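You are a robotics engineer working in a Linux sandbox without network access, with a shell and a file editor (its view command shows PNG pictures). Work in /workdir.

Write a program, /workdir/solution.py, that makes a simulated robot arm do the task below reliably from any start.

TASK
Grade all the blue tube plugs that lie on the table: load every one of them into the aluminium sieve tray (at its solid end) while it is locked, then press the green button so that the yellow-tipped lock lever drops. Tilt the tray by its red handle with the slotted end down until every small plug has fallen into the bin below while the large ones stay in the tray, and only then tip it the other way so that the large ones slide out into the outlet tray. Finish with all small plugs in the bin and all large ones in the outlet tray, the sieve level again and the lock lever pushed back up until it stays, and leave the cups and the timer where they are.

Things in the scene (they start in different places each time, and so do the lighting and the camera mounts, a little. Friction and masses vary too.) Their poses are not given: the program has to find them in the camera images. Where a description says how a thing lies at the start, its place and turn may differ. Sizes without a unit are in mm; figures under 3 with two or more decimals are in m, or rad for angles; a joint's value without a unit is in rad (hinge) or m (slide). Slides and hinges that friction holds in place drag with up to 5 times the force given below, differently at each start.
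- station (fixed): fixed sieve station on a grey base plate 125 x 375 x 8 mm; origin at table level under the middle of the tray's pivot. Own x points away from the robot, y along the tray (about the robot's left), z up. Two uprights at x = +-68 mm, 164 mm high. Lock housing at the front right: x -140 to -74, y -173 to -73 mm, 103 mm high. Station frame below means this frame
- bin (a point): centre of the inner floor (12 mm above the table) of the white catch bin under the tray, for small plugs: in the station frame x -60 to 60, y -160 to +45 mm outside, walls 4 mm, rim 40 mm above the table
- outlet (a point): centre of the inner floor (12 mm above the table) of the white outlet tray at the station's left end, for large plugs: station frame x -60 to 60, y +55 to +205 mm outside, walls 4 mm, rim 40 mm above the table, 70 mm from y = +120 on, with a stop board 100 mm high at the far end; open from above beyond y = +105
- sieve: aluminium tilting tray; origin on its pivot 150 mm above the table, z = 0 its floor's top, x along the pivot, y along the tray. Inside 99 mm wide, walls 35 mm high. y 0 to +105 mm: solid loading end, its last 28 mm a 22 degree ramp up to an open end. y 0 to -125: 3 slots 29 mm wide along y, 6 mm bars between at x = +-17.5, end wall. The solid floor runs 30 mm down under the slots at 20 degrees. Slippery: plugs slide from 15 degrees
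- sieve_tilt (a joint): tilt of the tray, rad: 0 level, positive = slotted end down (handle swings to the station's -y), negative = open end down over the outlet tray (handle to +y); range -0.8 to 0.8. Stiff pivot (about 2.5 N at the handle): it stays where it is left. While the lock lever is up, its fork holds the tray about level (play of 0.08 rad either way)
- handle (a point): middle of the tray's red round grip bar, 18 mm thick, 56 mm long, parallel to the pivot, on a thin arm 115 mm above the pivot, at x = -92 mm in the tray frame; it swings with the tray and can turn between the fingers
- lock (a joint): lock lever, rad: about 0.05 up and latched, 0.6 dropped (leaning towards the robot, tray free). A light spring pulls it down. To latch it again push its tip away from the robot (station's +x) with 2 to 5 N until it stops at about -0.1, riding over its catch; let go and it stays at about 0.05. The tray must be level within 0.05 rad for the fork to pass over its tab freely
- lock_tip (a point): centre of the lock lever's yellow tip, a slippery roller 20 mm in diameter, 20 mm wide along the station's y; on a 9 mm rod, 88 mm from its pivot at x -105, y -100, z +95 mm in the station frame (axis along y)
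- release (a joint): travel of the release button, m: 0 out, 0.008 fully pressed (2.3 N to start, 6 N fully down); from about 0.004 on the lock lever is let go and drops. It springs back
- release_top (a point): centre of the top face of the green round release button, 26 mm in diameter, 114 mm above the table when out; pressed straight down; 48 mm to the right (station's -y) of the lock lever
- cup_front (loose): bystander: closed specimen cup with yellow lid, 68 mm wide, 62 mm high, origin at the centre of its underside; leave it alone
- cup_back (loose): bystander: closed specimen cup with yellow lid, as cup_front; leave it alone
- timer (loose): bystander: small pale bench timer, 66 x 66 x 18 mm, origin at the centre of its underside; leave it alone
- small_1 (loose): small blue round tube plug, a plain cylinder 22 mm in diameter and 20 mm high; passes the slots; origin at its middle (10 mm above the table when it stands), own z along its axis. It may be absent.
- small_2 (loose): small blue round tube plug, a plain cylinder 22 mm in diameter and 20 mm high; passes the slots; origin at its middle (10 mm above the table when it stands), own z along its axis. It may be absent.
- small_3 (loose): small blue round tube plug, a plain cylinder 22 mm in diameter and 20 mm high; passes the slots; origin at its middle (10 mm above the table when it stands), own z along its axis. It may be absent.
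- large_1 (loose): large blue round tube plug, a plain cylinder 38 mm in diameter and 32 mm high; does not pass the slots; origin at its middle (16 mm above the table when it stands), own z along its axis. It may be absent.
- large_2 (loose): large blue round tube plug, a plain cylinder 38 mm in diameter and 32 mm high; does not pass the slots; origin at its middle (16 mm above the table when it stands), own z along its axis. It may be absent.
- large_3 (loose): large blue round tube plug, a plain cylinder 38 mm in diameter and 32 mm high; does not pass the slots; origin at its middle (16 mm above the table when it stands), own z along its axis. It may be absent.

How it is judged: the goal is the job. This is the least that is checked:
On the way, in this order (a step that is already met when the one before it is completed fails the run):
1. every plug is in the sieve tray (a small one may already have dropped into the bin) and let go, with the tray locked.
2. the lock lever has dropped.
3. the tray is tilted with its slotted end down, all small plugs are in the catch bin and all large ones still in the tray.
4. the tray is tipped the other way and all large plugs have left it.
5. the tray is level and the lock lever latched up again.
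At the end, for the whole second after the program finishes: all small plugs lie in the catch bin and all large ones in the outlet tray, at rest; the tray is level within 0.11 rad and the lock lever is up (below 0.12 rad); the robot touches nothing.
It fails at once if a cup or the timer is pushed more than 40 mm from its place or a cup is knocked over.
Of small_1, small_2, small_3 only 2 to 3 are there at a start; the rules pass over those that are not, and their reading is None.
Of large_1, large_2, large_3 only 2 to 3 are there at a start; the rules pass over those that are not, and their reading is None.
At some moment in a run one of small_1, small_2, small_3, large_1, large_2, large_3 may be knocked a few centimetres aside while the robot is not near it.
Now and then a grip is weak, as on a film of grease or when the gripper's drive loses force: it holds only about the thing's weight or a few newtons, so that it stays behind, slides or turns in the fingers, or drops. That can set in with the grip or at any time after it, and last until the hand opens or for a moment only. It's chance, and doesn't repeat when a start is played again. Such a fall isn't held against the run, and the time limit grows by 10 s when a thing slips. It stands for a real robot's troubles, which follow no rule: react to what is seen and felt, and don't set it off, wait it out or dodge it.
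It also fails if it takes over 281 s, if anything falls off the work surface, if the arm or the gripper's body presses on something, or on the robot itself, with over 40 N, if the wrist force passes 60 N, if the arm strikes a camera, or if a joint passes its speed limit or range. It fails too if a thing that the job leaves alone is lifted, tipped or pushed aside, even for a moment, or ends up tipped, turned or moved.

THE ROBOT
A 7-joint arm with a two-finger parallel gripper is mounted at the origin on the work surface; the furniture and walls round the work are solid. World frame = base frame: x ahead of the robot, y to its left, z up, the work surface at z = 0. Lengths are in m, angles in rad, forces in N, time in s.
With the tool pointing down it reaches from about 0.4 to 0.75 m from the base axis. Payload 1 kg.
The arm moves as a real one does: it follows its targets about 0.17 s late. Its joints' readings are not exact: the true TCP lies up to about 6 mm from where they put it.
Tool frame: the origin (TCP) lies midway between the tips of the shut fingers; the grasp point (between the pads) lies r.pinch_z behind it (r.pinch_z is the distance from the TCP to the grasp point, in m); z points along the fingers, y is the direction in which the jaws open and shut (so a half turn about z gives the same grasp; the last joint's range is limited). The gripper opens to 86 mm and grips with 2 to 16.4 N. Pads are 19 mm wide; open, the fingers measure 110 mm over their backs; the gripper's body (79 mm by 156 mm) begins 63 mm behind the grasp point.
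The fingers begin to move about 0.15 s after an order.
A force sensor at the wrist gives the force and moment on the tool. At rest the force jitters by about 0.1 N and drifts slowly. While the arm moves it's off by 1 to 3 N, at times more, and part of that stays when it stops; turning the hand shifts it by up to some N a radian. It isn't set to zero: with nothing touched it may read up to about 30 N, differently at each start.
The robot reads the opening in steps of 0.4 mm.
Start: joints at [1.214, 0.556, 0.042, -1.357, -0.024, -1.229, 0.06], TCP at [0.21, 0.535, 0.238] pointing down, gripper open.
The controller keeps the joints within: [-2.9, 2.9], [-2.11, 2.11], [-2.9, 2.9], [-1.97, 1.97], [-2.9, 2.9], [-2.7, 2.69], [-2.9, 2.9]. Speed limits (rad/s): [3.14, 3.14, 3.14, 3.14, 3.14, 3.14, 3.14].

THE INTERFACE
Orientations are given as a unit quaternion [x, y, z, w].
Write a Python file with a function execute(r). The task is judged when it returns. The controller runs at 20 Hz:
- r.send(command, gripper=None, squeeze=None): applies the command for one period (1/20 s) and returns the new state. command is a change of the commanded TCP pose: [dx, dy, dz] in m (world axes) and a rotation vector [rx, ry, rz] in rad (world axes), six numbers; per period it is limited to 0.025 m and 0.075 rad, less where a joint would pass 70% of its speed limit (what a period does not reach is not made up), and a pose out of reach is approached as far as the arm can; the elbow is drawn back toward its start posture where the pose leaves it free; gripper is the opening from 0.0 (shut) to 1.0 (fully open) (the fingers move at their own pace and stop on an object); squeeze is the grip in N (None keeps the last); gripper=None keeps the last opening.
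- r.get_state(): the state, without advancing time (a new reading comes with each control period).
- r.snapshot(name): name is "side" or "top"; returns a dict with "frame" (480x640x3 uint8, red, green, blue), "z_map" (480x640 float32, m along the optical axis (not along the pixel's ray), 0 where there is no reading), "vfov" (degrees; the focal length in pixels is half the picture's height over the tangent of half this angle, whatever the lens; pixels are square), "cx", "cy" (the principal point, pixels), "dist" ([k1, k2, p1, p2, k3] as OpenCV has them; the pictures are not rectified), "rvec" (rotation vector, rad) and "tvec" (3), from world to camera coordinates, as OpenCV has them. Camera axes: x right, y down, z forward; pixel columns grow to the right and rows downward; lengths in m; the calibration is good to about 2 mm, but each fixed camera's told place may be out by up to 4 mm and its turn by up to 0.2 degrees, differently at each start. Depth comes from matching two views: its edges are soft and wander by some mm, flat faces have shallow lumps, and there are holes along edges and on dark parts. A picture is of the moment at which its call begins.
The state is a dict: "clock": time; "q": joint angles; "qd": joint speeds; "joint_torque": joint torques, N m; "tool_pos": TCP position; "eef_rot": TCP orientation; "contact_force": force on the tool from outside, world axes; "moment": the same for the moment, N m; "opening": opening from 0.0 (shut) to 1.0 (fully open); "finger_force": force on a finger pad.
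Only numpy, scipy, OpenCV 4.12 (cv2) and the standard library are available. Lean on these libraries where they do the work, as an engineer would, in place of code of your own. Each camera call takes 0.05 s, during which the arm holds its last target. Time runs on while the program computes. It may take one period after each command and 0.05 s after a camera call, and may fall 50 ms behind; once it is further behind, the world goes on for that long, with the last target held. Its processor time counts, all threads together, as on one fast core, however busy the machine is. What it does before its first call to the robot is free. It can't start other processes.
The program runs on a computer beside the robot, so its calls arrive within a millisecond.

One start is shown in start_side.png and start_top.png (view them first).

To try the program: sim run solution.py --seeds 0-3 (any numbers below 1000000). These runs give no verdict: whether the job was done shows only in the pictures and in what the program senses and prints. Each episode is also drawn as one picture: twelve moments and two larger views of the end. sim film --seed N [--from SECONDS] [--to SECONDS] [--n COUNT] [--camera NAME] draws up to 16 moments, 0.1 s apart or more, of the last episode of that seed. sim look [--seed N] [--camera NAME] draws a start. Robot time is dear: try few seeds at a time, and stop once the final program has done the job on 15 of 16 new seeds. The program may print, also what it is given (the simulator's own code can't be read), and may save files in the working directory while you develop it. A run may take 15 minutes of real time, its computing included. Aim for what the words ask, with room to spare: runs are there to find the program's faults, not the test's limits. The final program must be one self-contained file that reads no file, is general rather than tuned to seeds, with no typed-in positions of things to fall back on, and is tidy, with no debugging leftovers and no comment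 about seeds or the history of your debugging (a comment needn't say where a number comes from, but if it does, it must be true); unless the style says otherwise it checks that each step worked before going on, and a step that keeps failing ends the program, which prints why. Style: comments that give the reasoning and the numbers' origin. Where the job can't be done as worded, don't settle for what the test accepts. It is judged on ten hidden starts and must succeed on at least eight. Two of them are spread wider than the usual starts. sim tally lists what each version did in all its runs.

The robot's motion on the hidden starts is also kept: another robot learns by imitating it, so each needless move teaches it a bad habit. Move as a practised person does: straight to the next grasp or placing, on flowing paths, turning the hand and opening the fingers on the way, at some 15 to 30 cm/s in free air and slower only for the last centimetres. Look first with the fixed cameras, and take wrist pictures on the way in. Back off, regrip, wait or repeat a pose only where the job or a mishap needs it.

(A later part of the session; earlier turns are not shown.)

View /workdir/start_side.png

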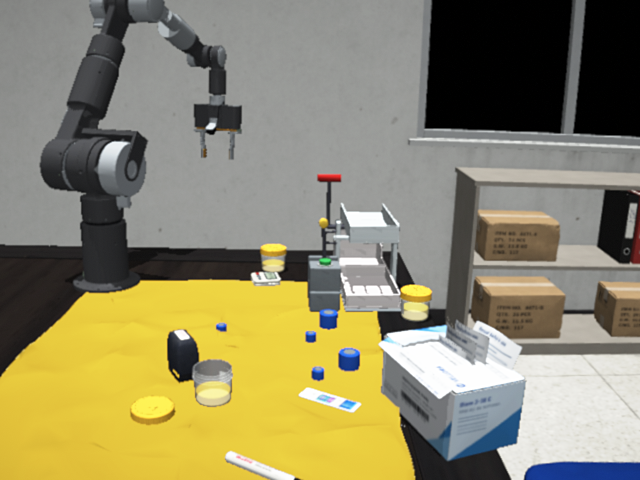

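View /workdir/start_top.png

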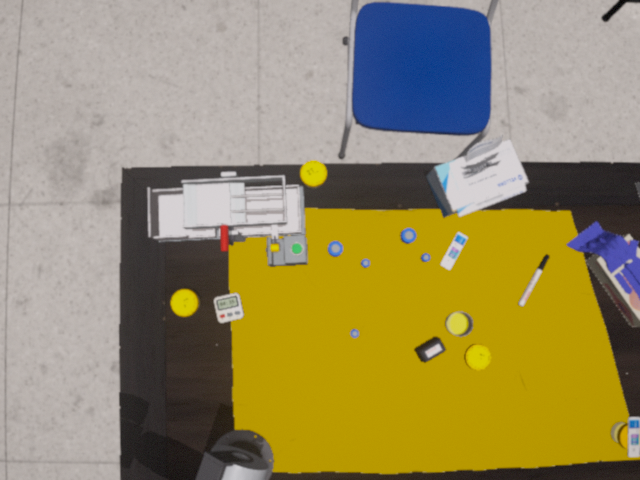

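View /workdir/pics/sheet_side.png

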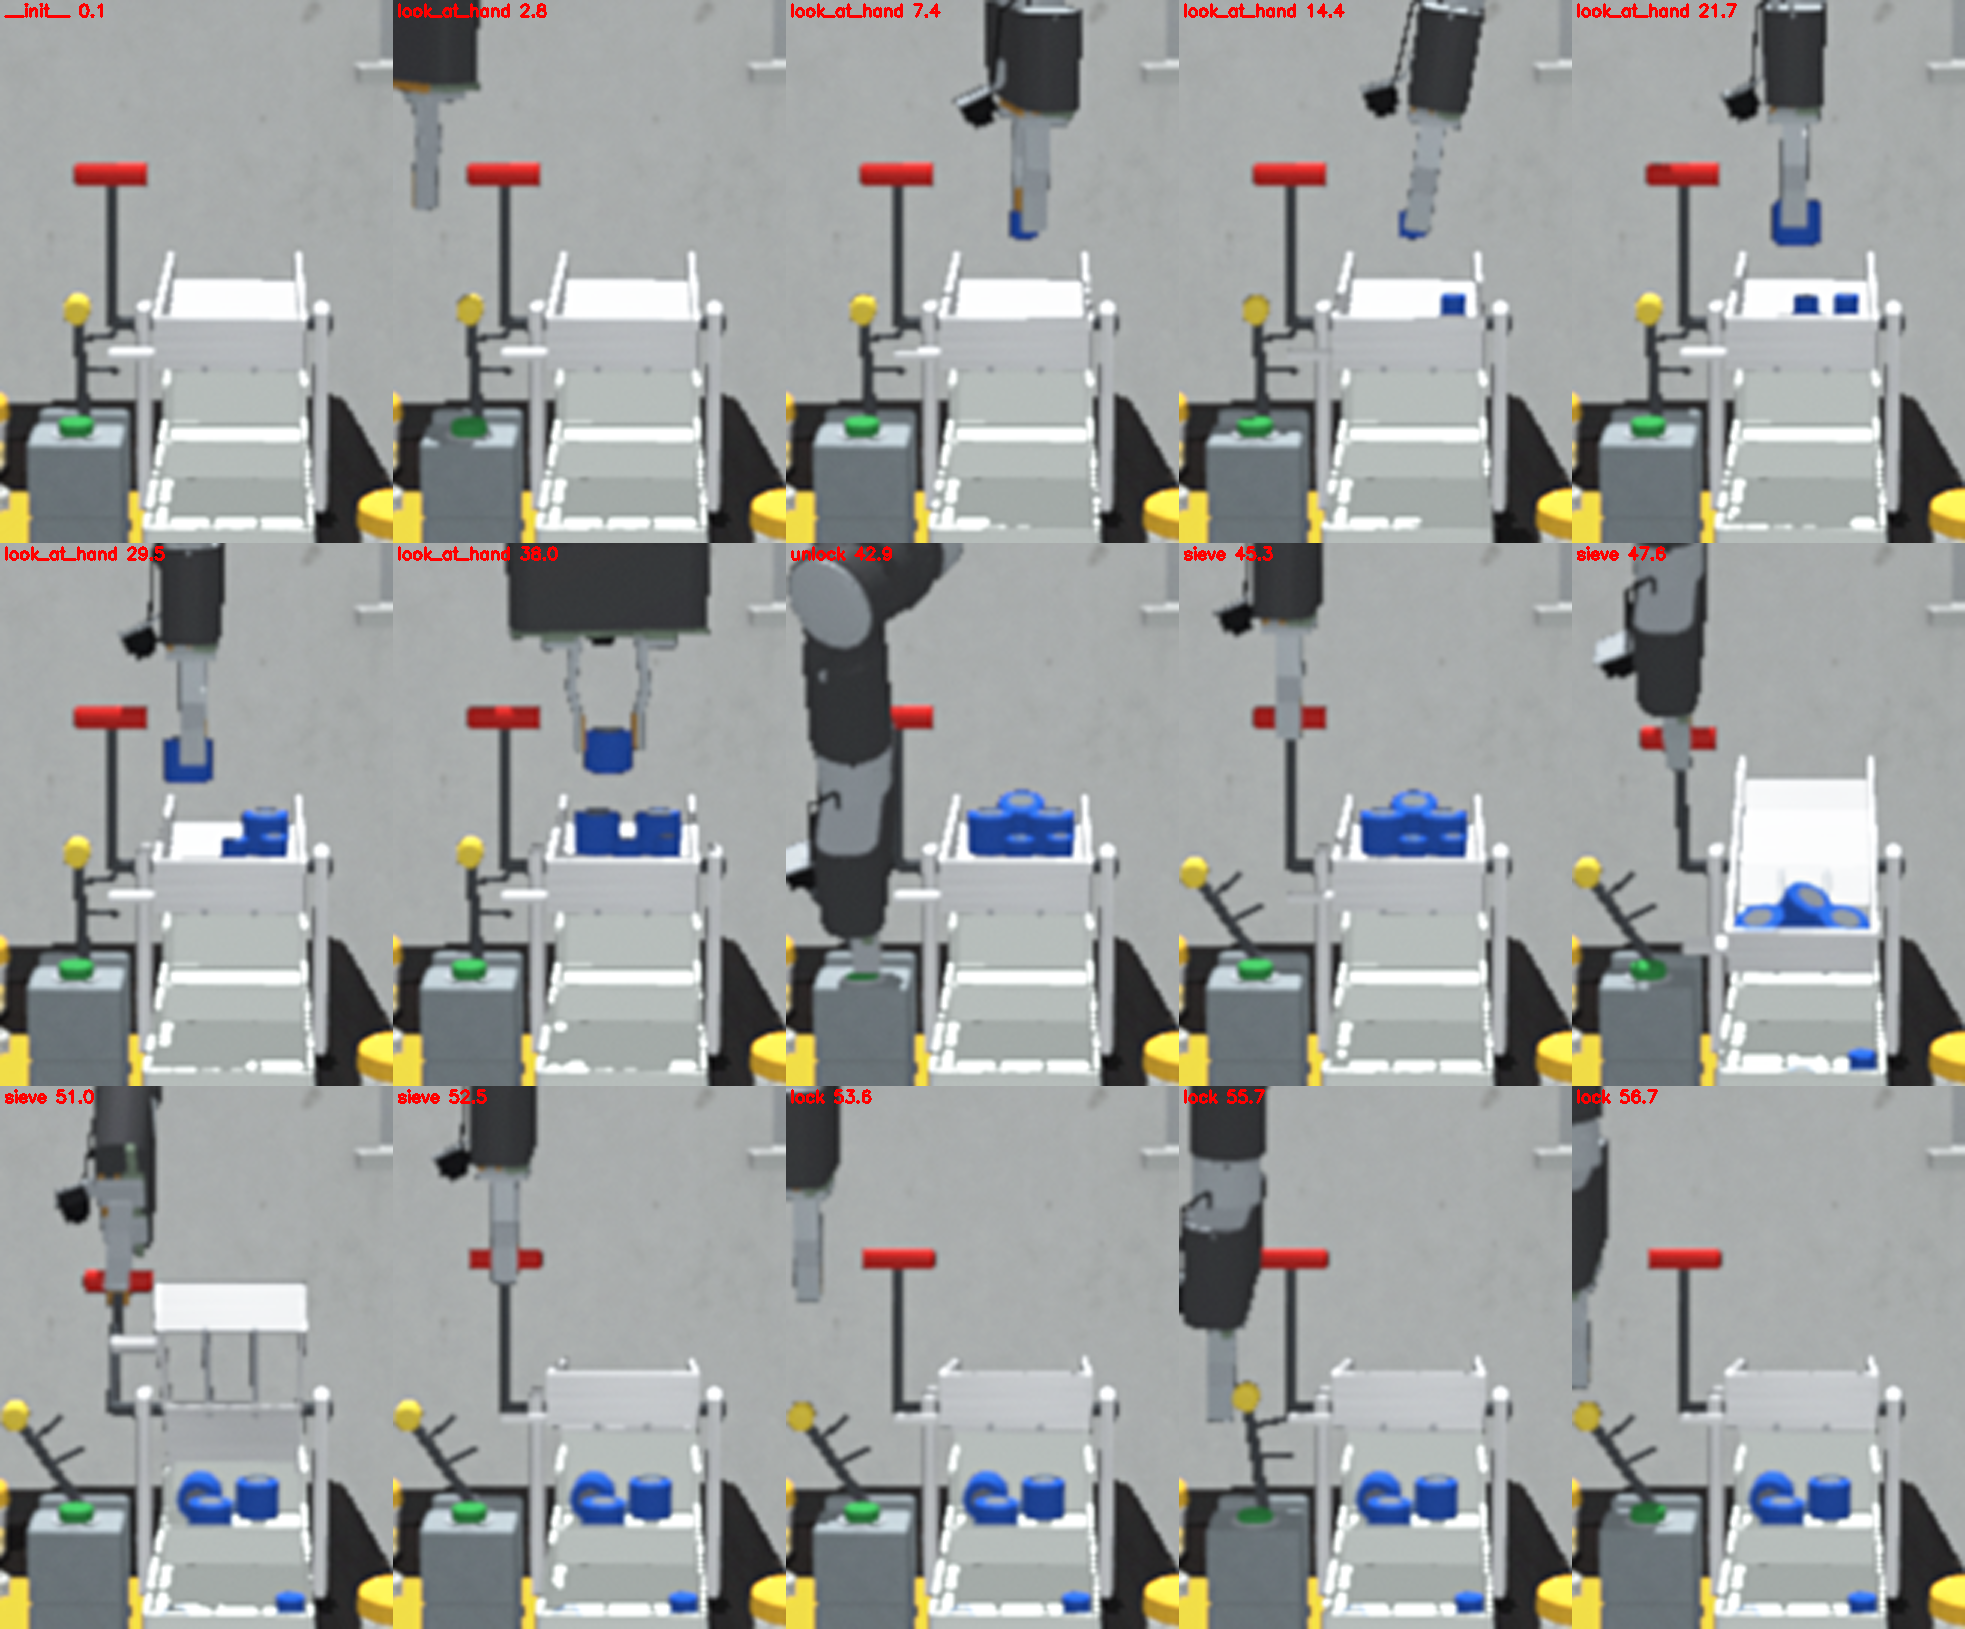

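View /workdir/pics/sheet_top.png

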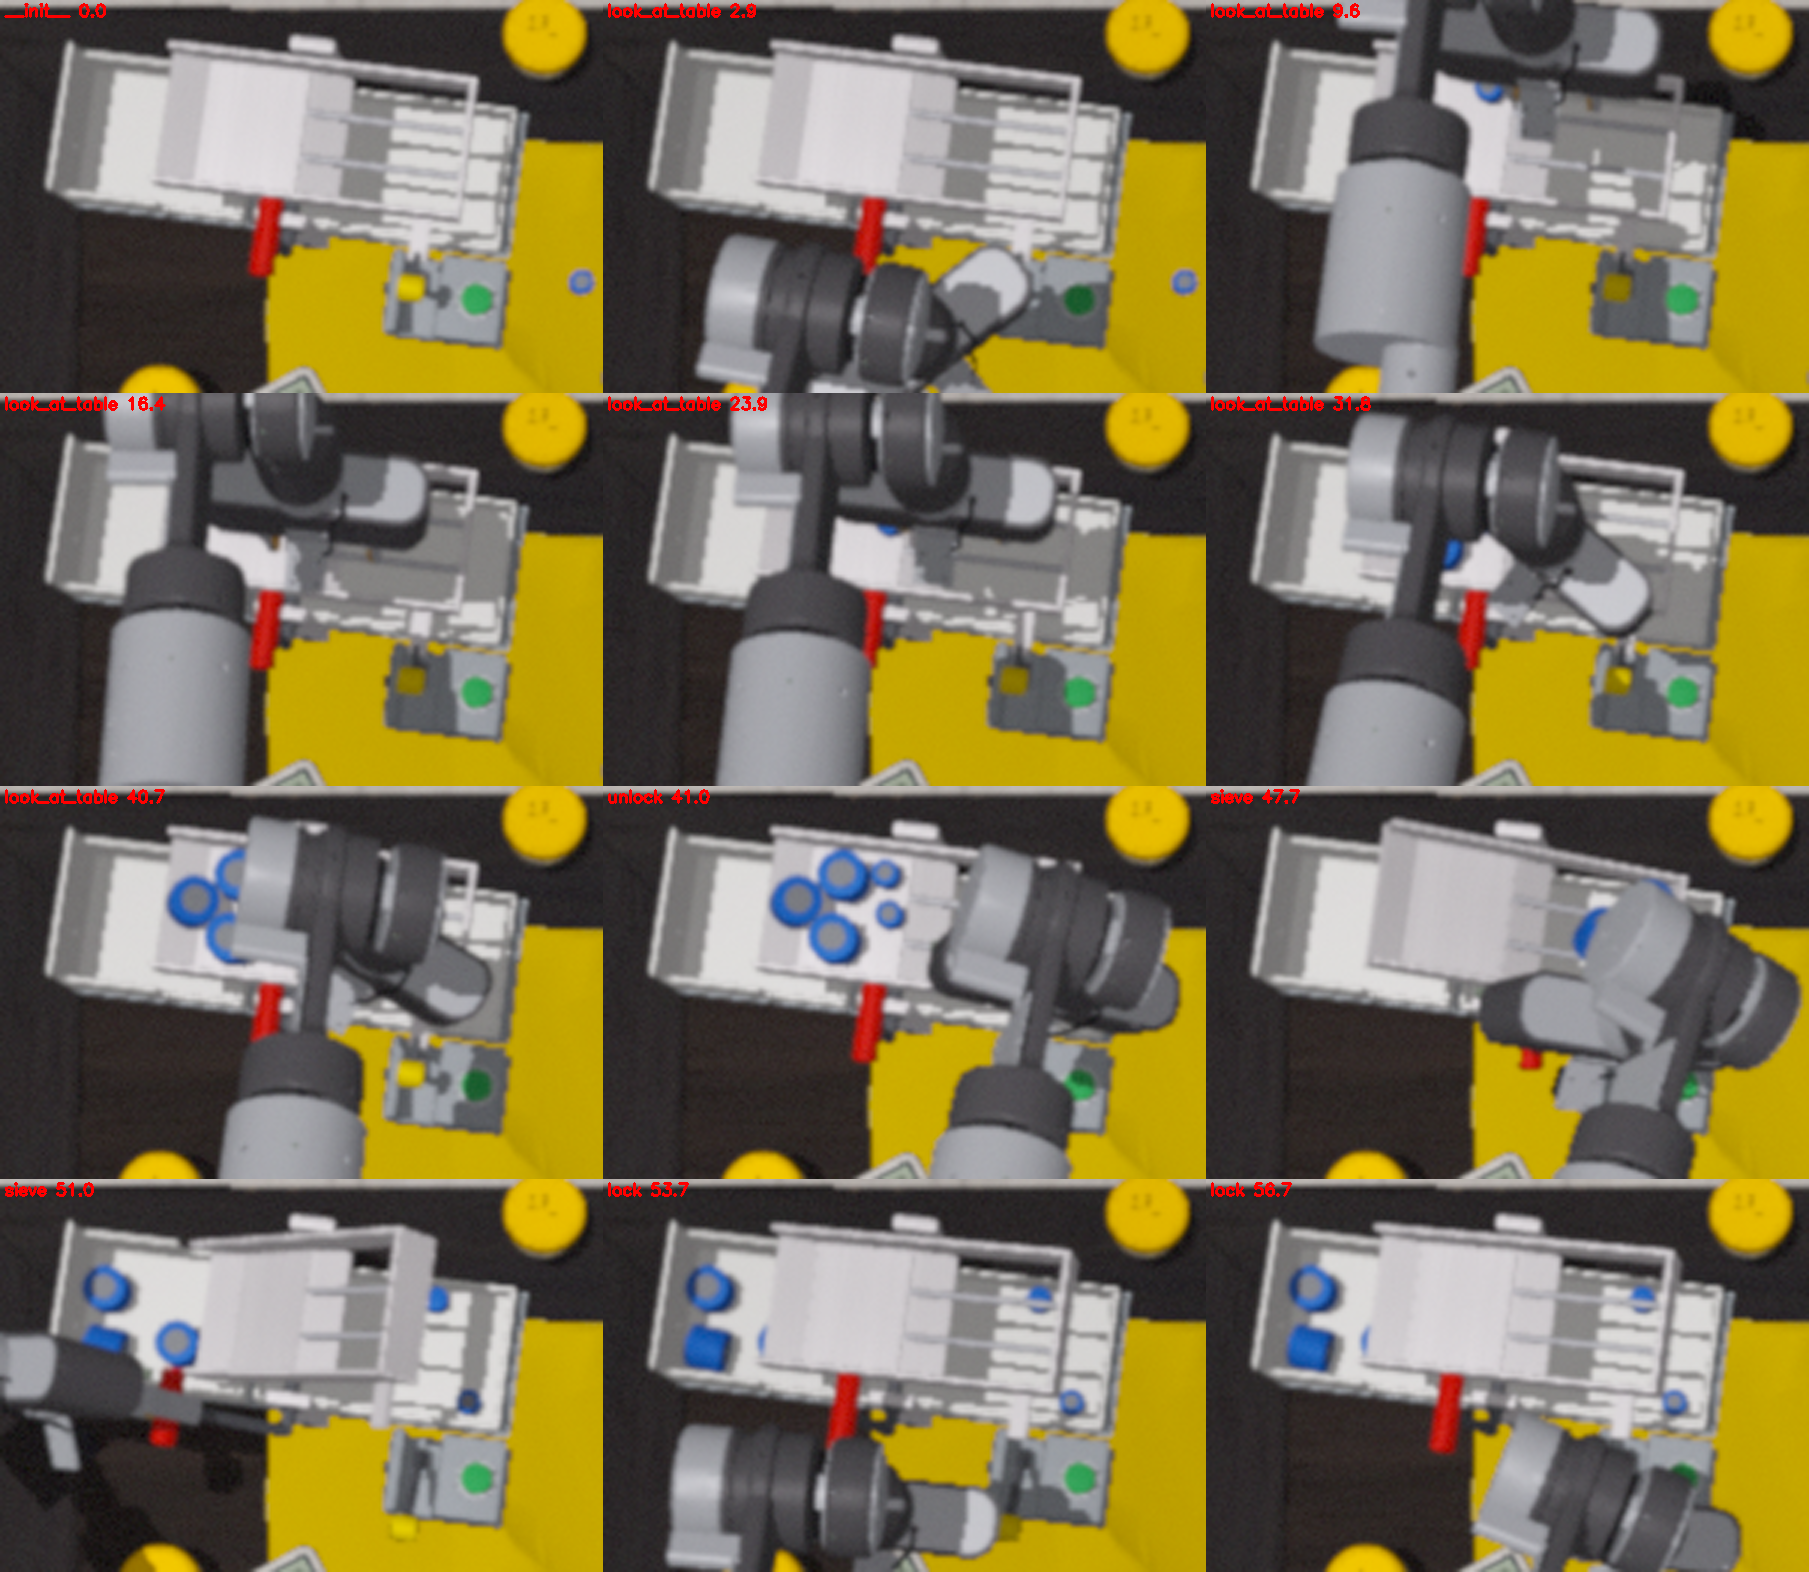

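```bash
cd /workdir; cat > v6.py <<'E'
import sys,pickle,cv2,numpy as np,solution as S
np.set_printoptions(precision=1,suppress=True,linewidth=170)
log,pics=pickle.load(open(f'data/r_{sys.argv[1]}.pkl','rb'));st=S.Station(S.View(pics[0][2]));sh=S.side_camera_shift(S.View(pics[1][2]),st)
T=np.array([s['clock'] for c,g,s in log]);P=np.array([s['tool_pos'] for c,g,s in log])
for n,s,d,f in pics[2:]:
    if n!='side':continue
    i=np.argmin(abs(T-s['clock']));v=(P[i]-P[i-1])/.05
    turn=S.Rotation.from_quat(s['eef_rot'])*S.Arm.FLIP
    e=S.hand_error_x(S.View(d,sh),s['tool_pos'],turn)
    print(f,round(s['clock'],3),round(T[i],3),st.local(s['tool_pos'])*1e3,'v',v*1e3,np.degrees(turn.as_rotvec()),None if e is None else round(e*1e3,1))
E
python3 v6.py 711be6
cat > v7.py <<'E'
import pickle,cv2,numpy as np,solution as S
class R:
    def __init__(s,d):s.d=d
    def get_state(s):return s.d['state']
    def snapshot(s,n):return s.d[n][0]
rows=[]
for i in range(8):
    g=S.Grader(R(pickle.load(open(f'data/s{i}.pkl','rb'))));V=g.side();b=V.blue()
    cs=S.blobs(b,50,600)
    for p in g.plugs:
        uv=V.project(p.pos)[0];c=min(cs,key=lambda c:np.linalg.norm(c-uv));q=V.on_plane(c,p.pos[1],1)
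        rows.append([i,p.kind is S.LARGE,*p.pos[:2],*(q-p.pos)[[0,2]]*1e3])
rows=np.array(rows,float);np.set_printoptions(precision=2,suppress=True);print(rows)
E
python3 v7.py | grep -v found
```

```text
look_at_hand 2.808 2.808 [-165.3  -50.2  250.8] v [ -29.  -276.6    6. ] [ 0.   0.  38.4] 2.3
look_at_hand 7.408 7.408 [  9.4 -31.5 230.6] v [119.8 209.8  -1.7] [ 0.1 -0.   5.9] 1.2
look_at_hand 14.358 14.358 [  5.  -46.9 233.6] v [ 10.6 250.7   3.5] [ 0.3  8.2 -7.1] 4.2
look_at_hand 21.708 21.708 [ -7.2  -4.6 230.5] v [159.7 232.9  -2.8] [ 0.1  0.  -7.1] -0.2
look_at_hand 29.458 29.458 [-28.8  -7.1 234.7] v [ 57.4 274.8   1.8] [ 0.2 -0.5 -7.1] 0.2
look_at_hand 37.958 37.958 [-13.5  38.4 234.2] v [ 91.8 248.5   0.1] [  0.5  -0.2 -89.2] -0.2
unlock 42.858 42.858 [-104.5 -141.8  109.5] v [-0.2  0.5 -0.7] [26.9 -1.7 -6.9] 6.2
sieve 45.258 45.258 [-91.8  -4.6 251.8] v [-0.5  1.1 -0.2] [-0.6  0.  -7.2] 0.8
sieve 47.608 47.608 [-91.8 -40.8 242.5] v [ 0.1  0.  -0. ] [29.  -1.8 -6.7] 1.8
sieve 50.958 50.958 [-92.3  59.9 224.9] v [ 0.2  0.4 -0.3] [-41.9   2.9  -7. ] -0.2
sieve 52.508 52.508 [-92.2  13.8 248.4] v [-0.8 -3.6  0.8] [ 0.5  0.3 -6.6] -0.2
lock 53.608 53.608 [-157.8  -18.6  238.9] v [-108.  -132.5  -93.9] [ 1.9 -0.3 -6.3] -0.2
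lock 55.708 55.708 [-136.4  -98.5  165.6] v [-0.   0.4 -1. ] [ 9.2  2.7 -7.1] 1.2
lock 56.658 56.658 [-162.6  -99.1  190.2] v [-16.5   6.    0.5] [ 8.5 -0.7 -7. ] 0.8
[[  0.     1.     0.41  -0.5    0.24   1.43]
 [  0.     1.     0.43  -0.27  -1.06   1.  ]
 [  0.     1.     0.49  -0.45  -0.96   0.01]
 [  0.     0.     0.51  -0.24  -1.33   0.54]
 [  0.     0.     0.6   -0.41  -2.34   3.18]
 [  1.     1.     0.37  -0.44  -3.29  -1.13]
 [  1.     1.     0.43  -0.47  -3.6   -0.25]
 [  1.     0.     0.5   -0.44  -2.3   -1.16]
 [  1.     0.     0.54  -0.4   -2.02  -0.88]
 [  2.     0.     0.33  -0.35   0.41   0.28]
 [  2.     0.     0.43  -0.24   0.09   0.51]
 [  2.     1.     0.42  -0.48   0.73   1.4 ]
 [  2.     1.     0.57  -0.44  -0.73  -0.13]
 [  2.     1.     0.58  -0.28  -0.92   0.49]
 [  3.     1.     0.45  -0.25   1.31   2.25]
 [  3.     1.     0.47  -0.47   0.19   3.2 ]
 [  3.     0.     0.5   -0.36   0.95   2.71]
 [  3.     0.     0.53  -0.4    0.94   3.05]
 [  3.     1.     0.54  -0.29   0.67   1.62]
 [  3.     0.     0.57  -0.44   0.25   2.44]
 [  4.     1.     0.36  -0.4    0.25  -1.64]
 [  4.     1.     0.4   -0.28  -0.88  -1.22]
 [  4.     0.     0.44  -0.47   0.49  -0.91]
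 [  4.     0.     0.48  -0.27  -1.02  -1.31]
 [  4.     1.     0.52  -0.38  -0.71  -0.77]
 [  4.     0.     0.59  -0.31  -0.28  -1.51]
 [  5.     0.     0.32  -0.4   -1.56  -2.24]
 [  5.     0.     0.38  -0.23  -1.06  -0.64]
 [  5.     1.     0.48  -0.29  -1.08  -1.17]
 [  5.     1.     0.56  -0.25  -2.1   -1.45]
 [  6.     1.     0.42  -0.51  -1.63   2.07]
 [  6.     1.     0.42  -0.41  -1.79   1.47]
 [  6.     0.     0.52  -0.37  -2.29   2.32]
 [  6.     1.     0.56  -0.41  -2.61   5.85]
 [  6.     0.     0.58  -0.34 -10.32 -19.13]
 [  7.     0.     0.47  -0.47  -1.79   1.28]
 [  7.     1.     0.52  -0.31  -2.86   0.71]
 [  7.     1.     0.53  -0.45  -2.8    0.69]
 [  7.     0.     0.59  -0.4   -3.45   2.88]
 [  7.     0.     0.59  -0.26  -2.69   0.81]]
```

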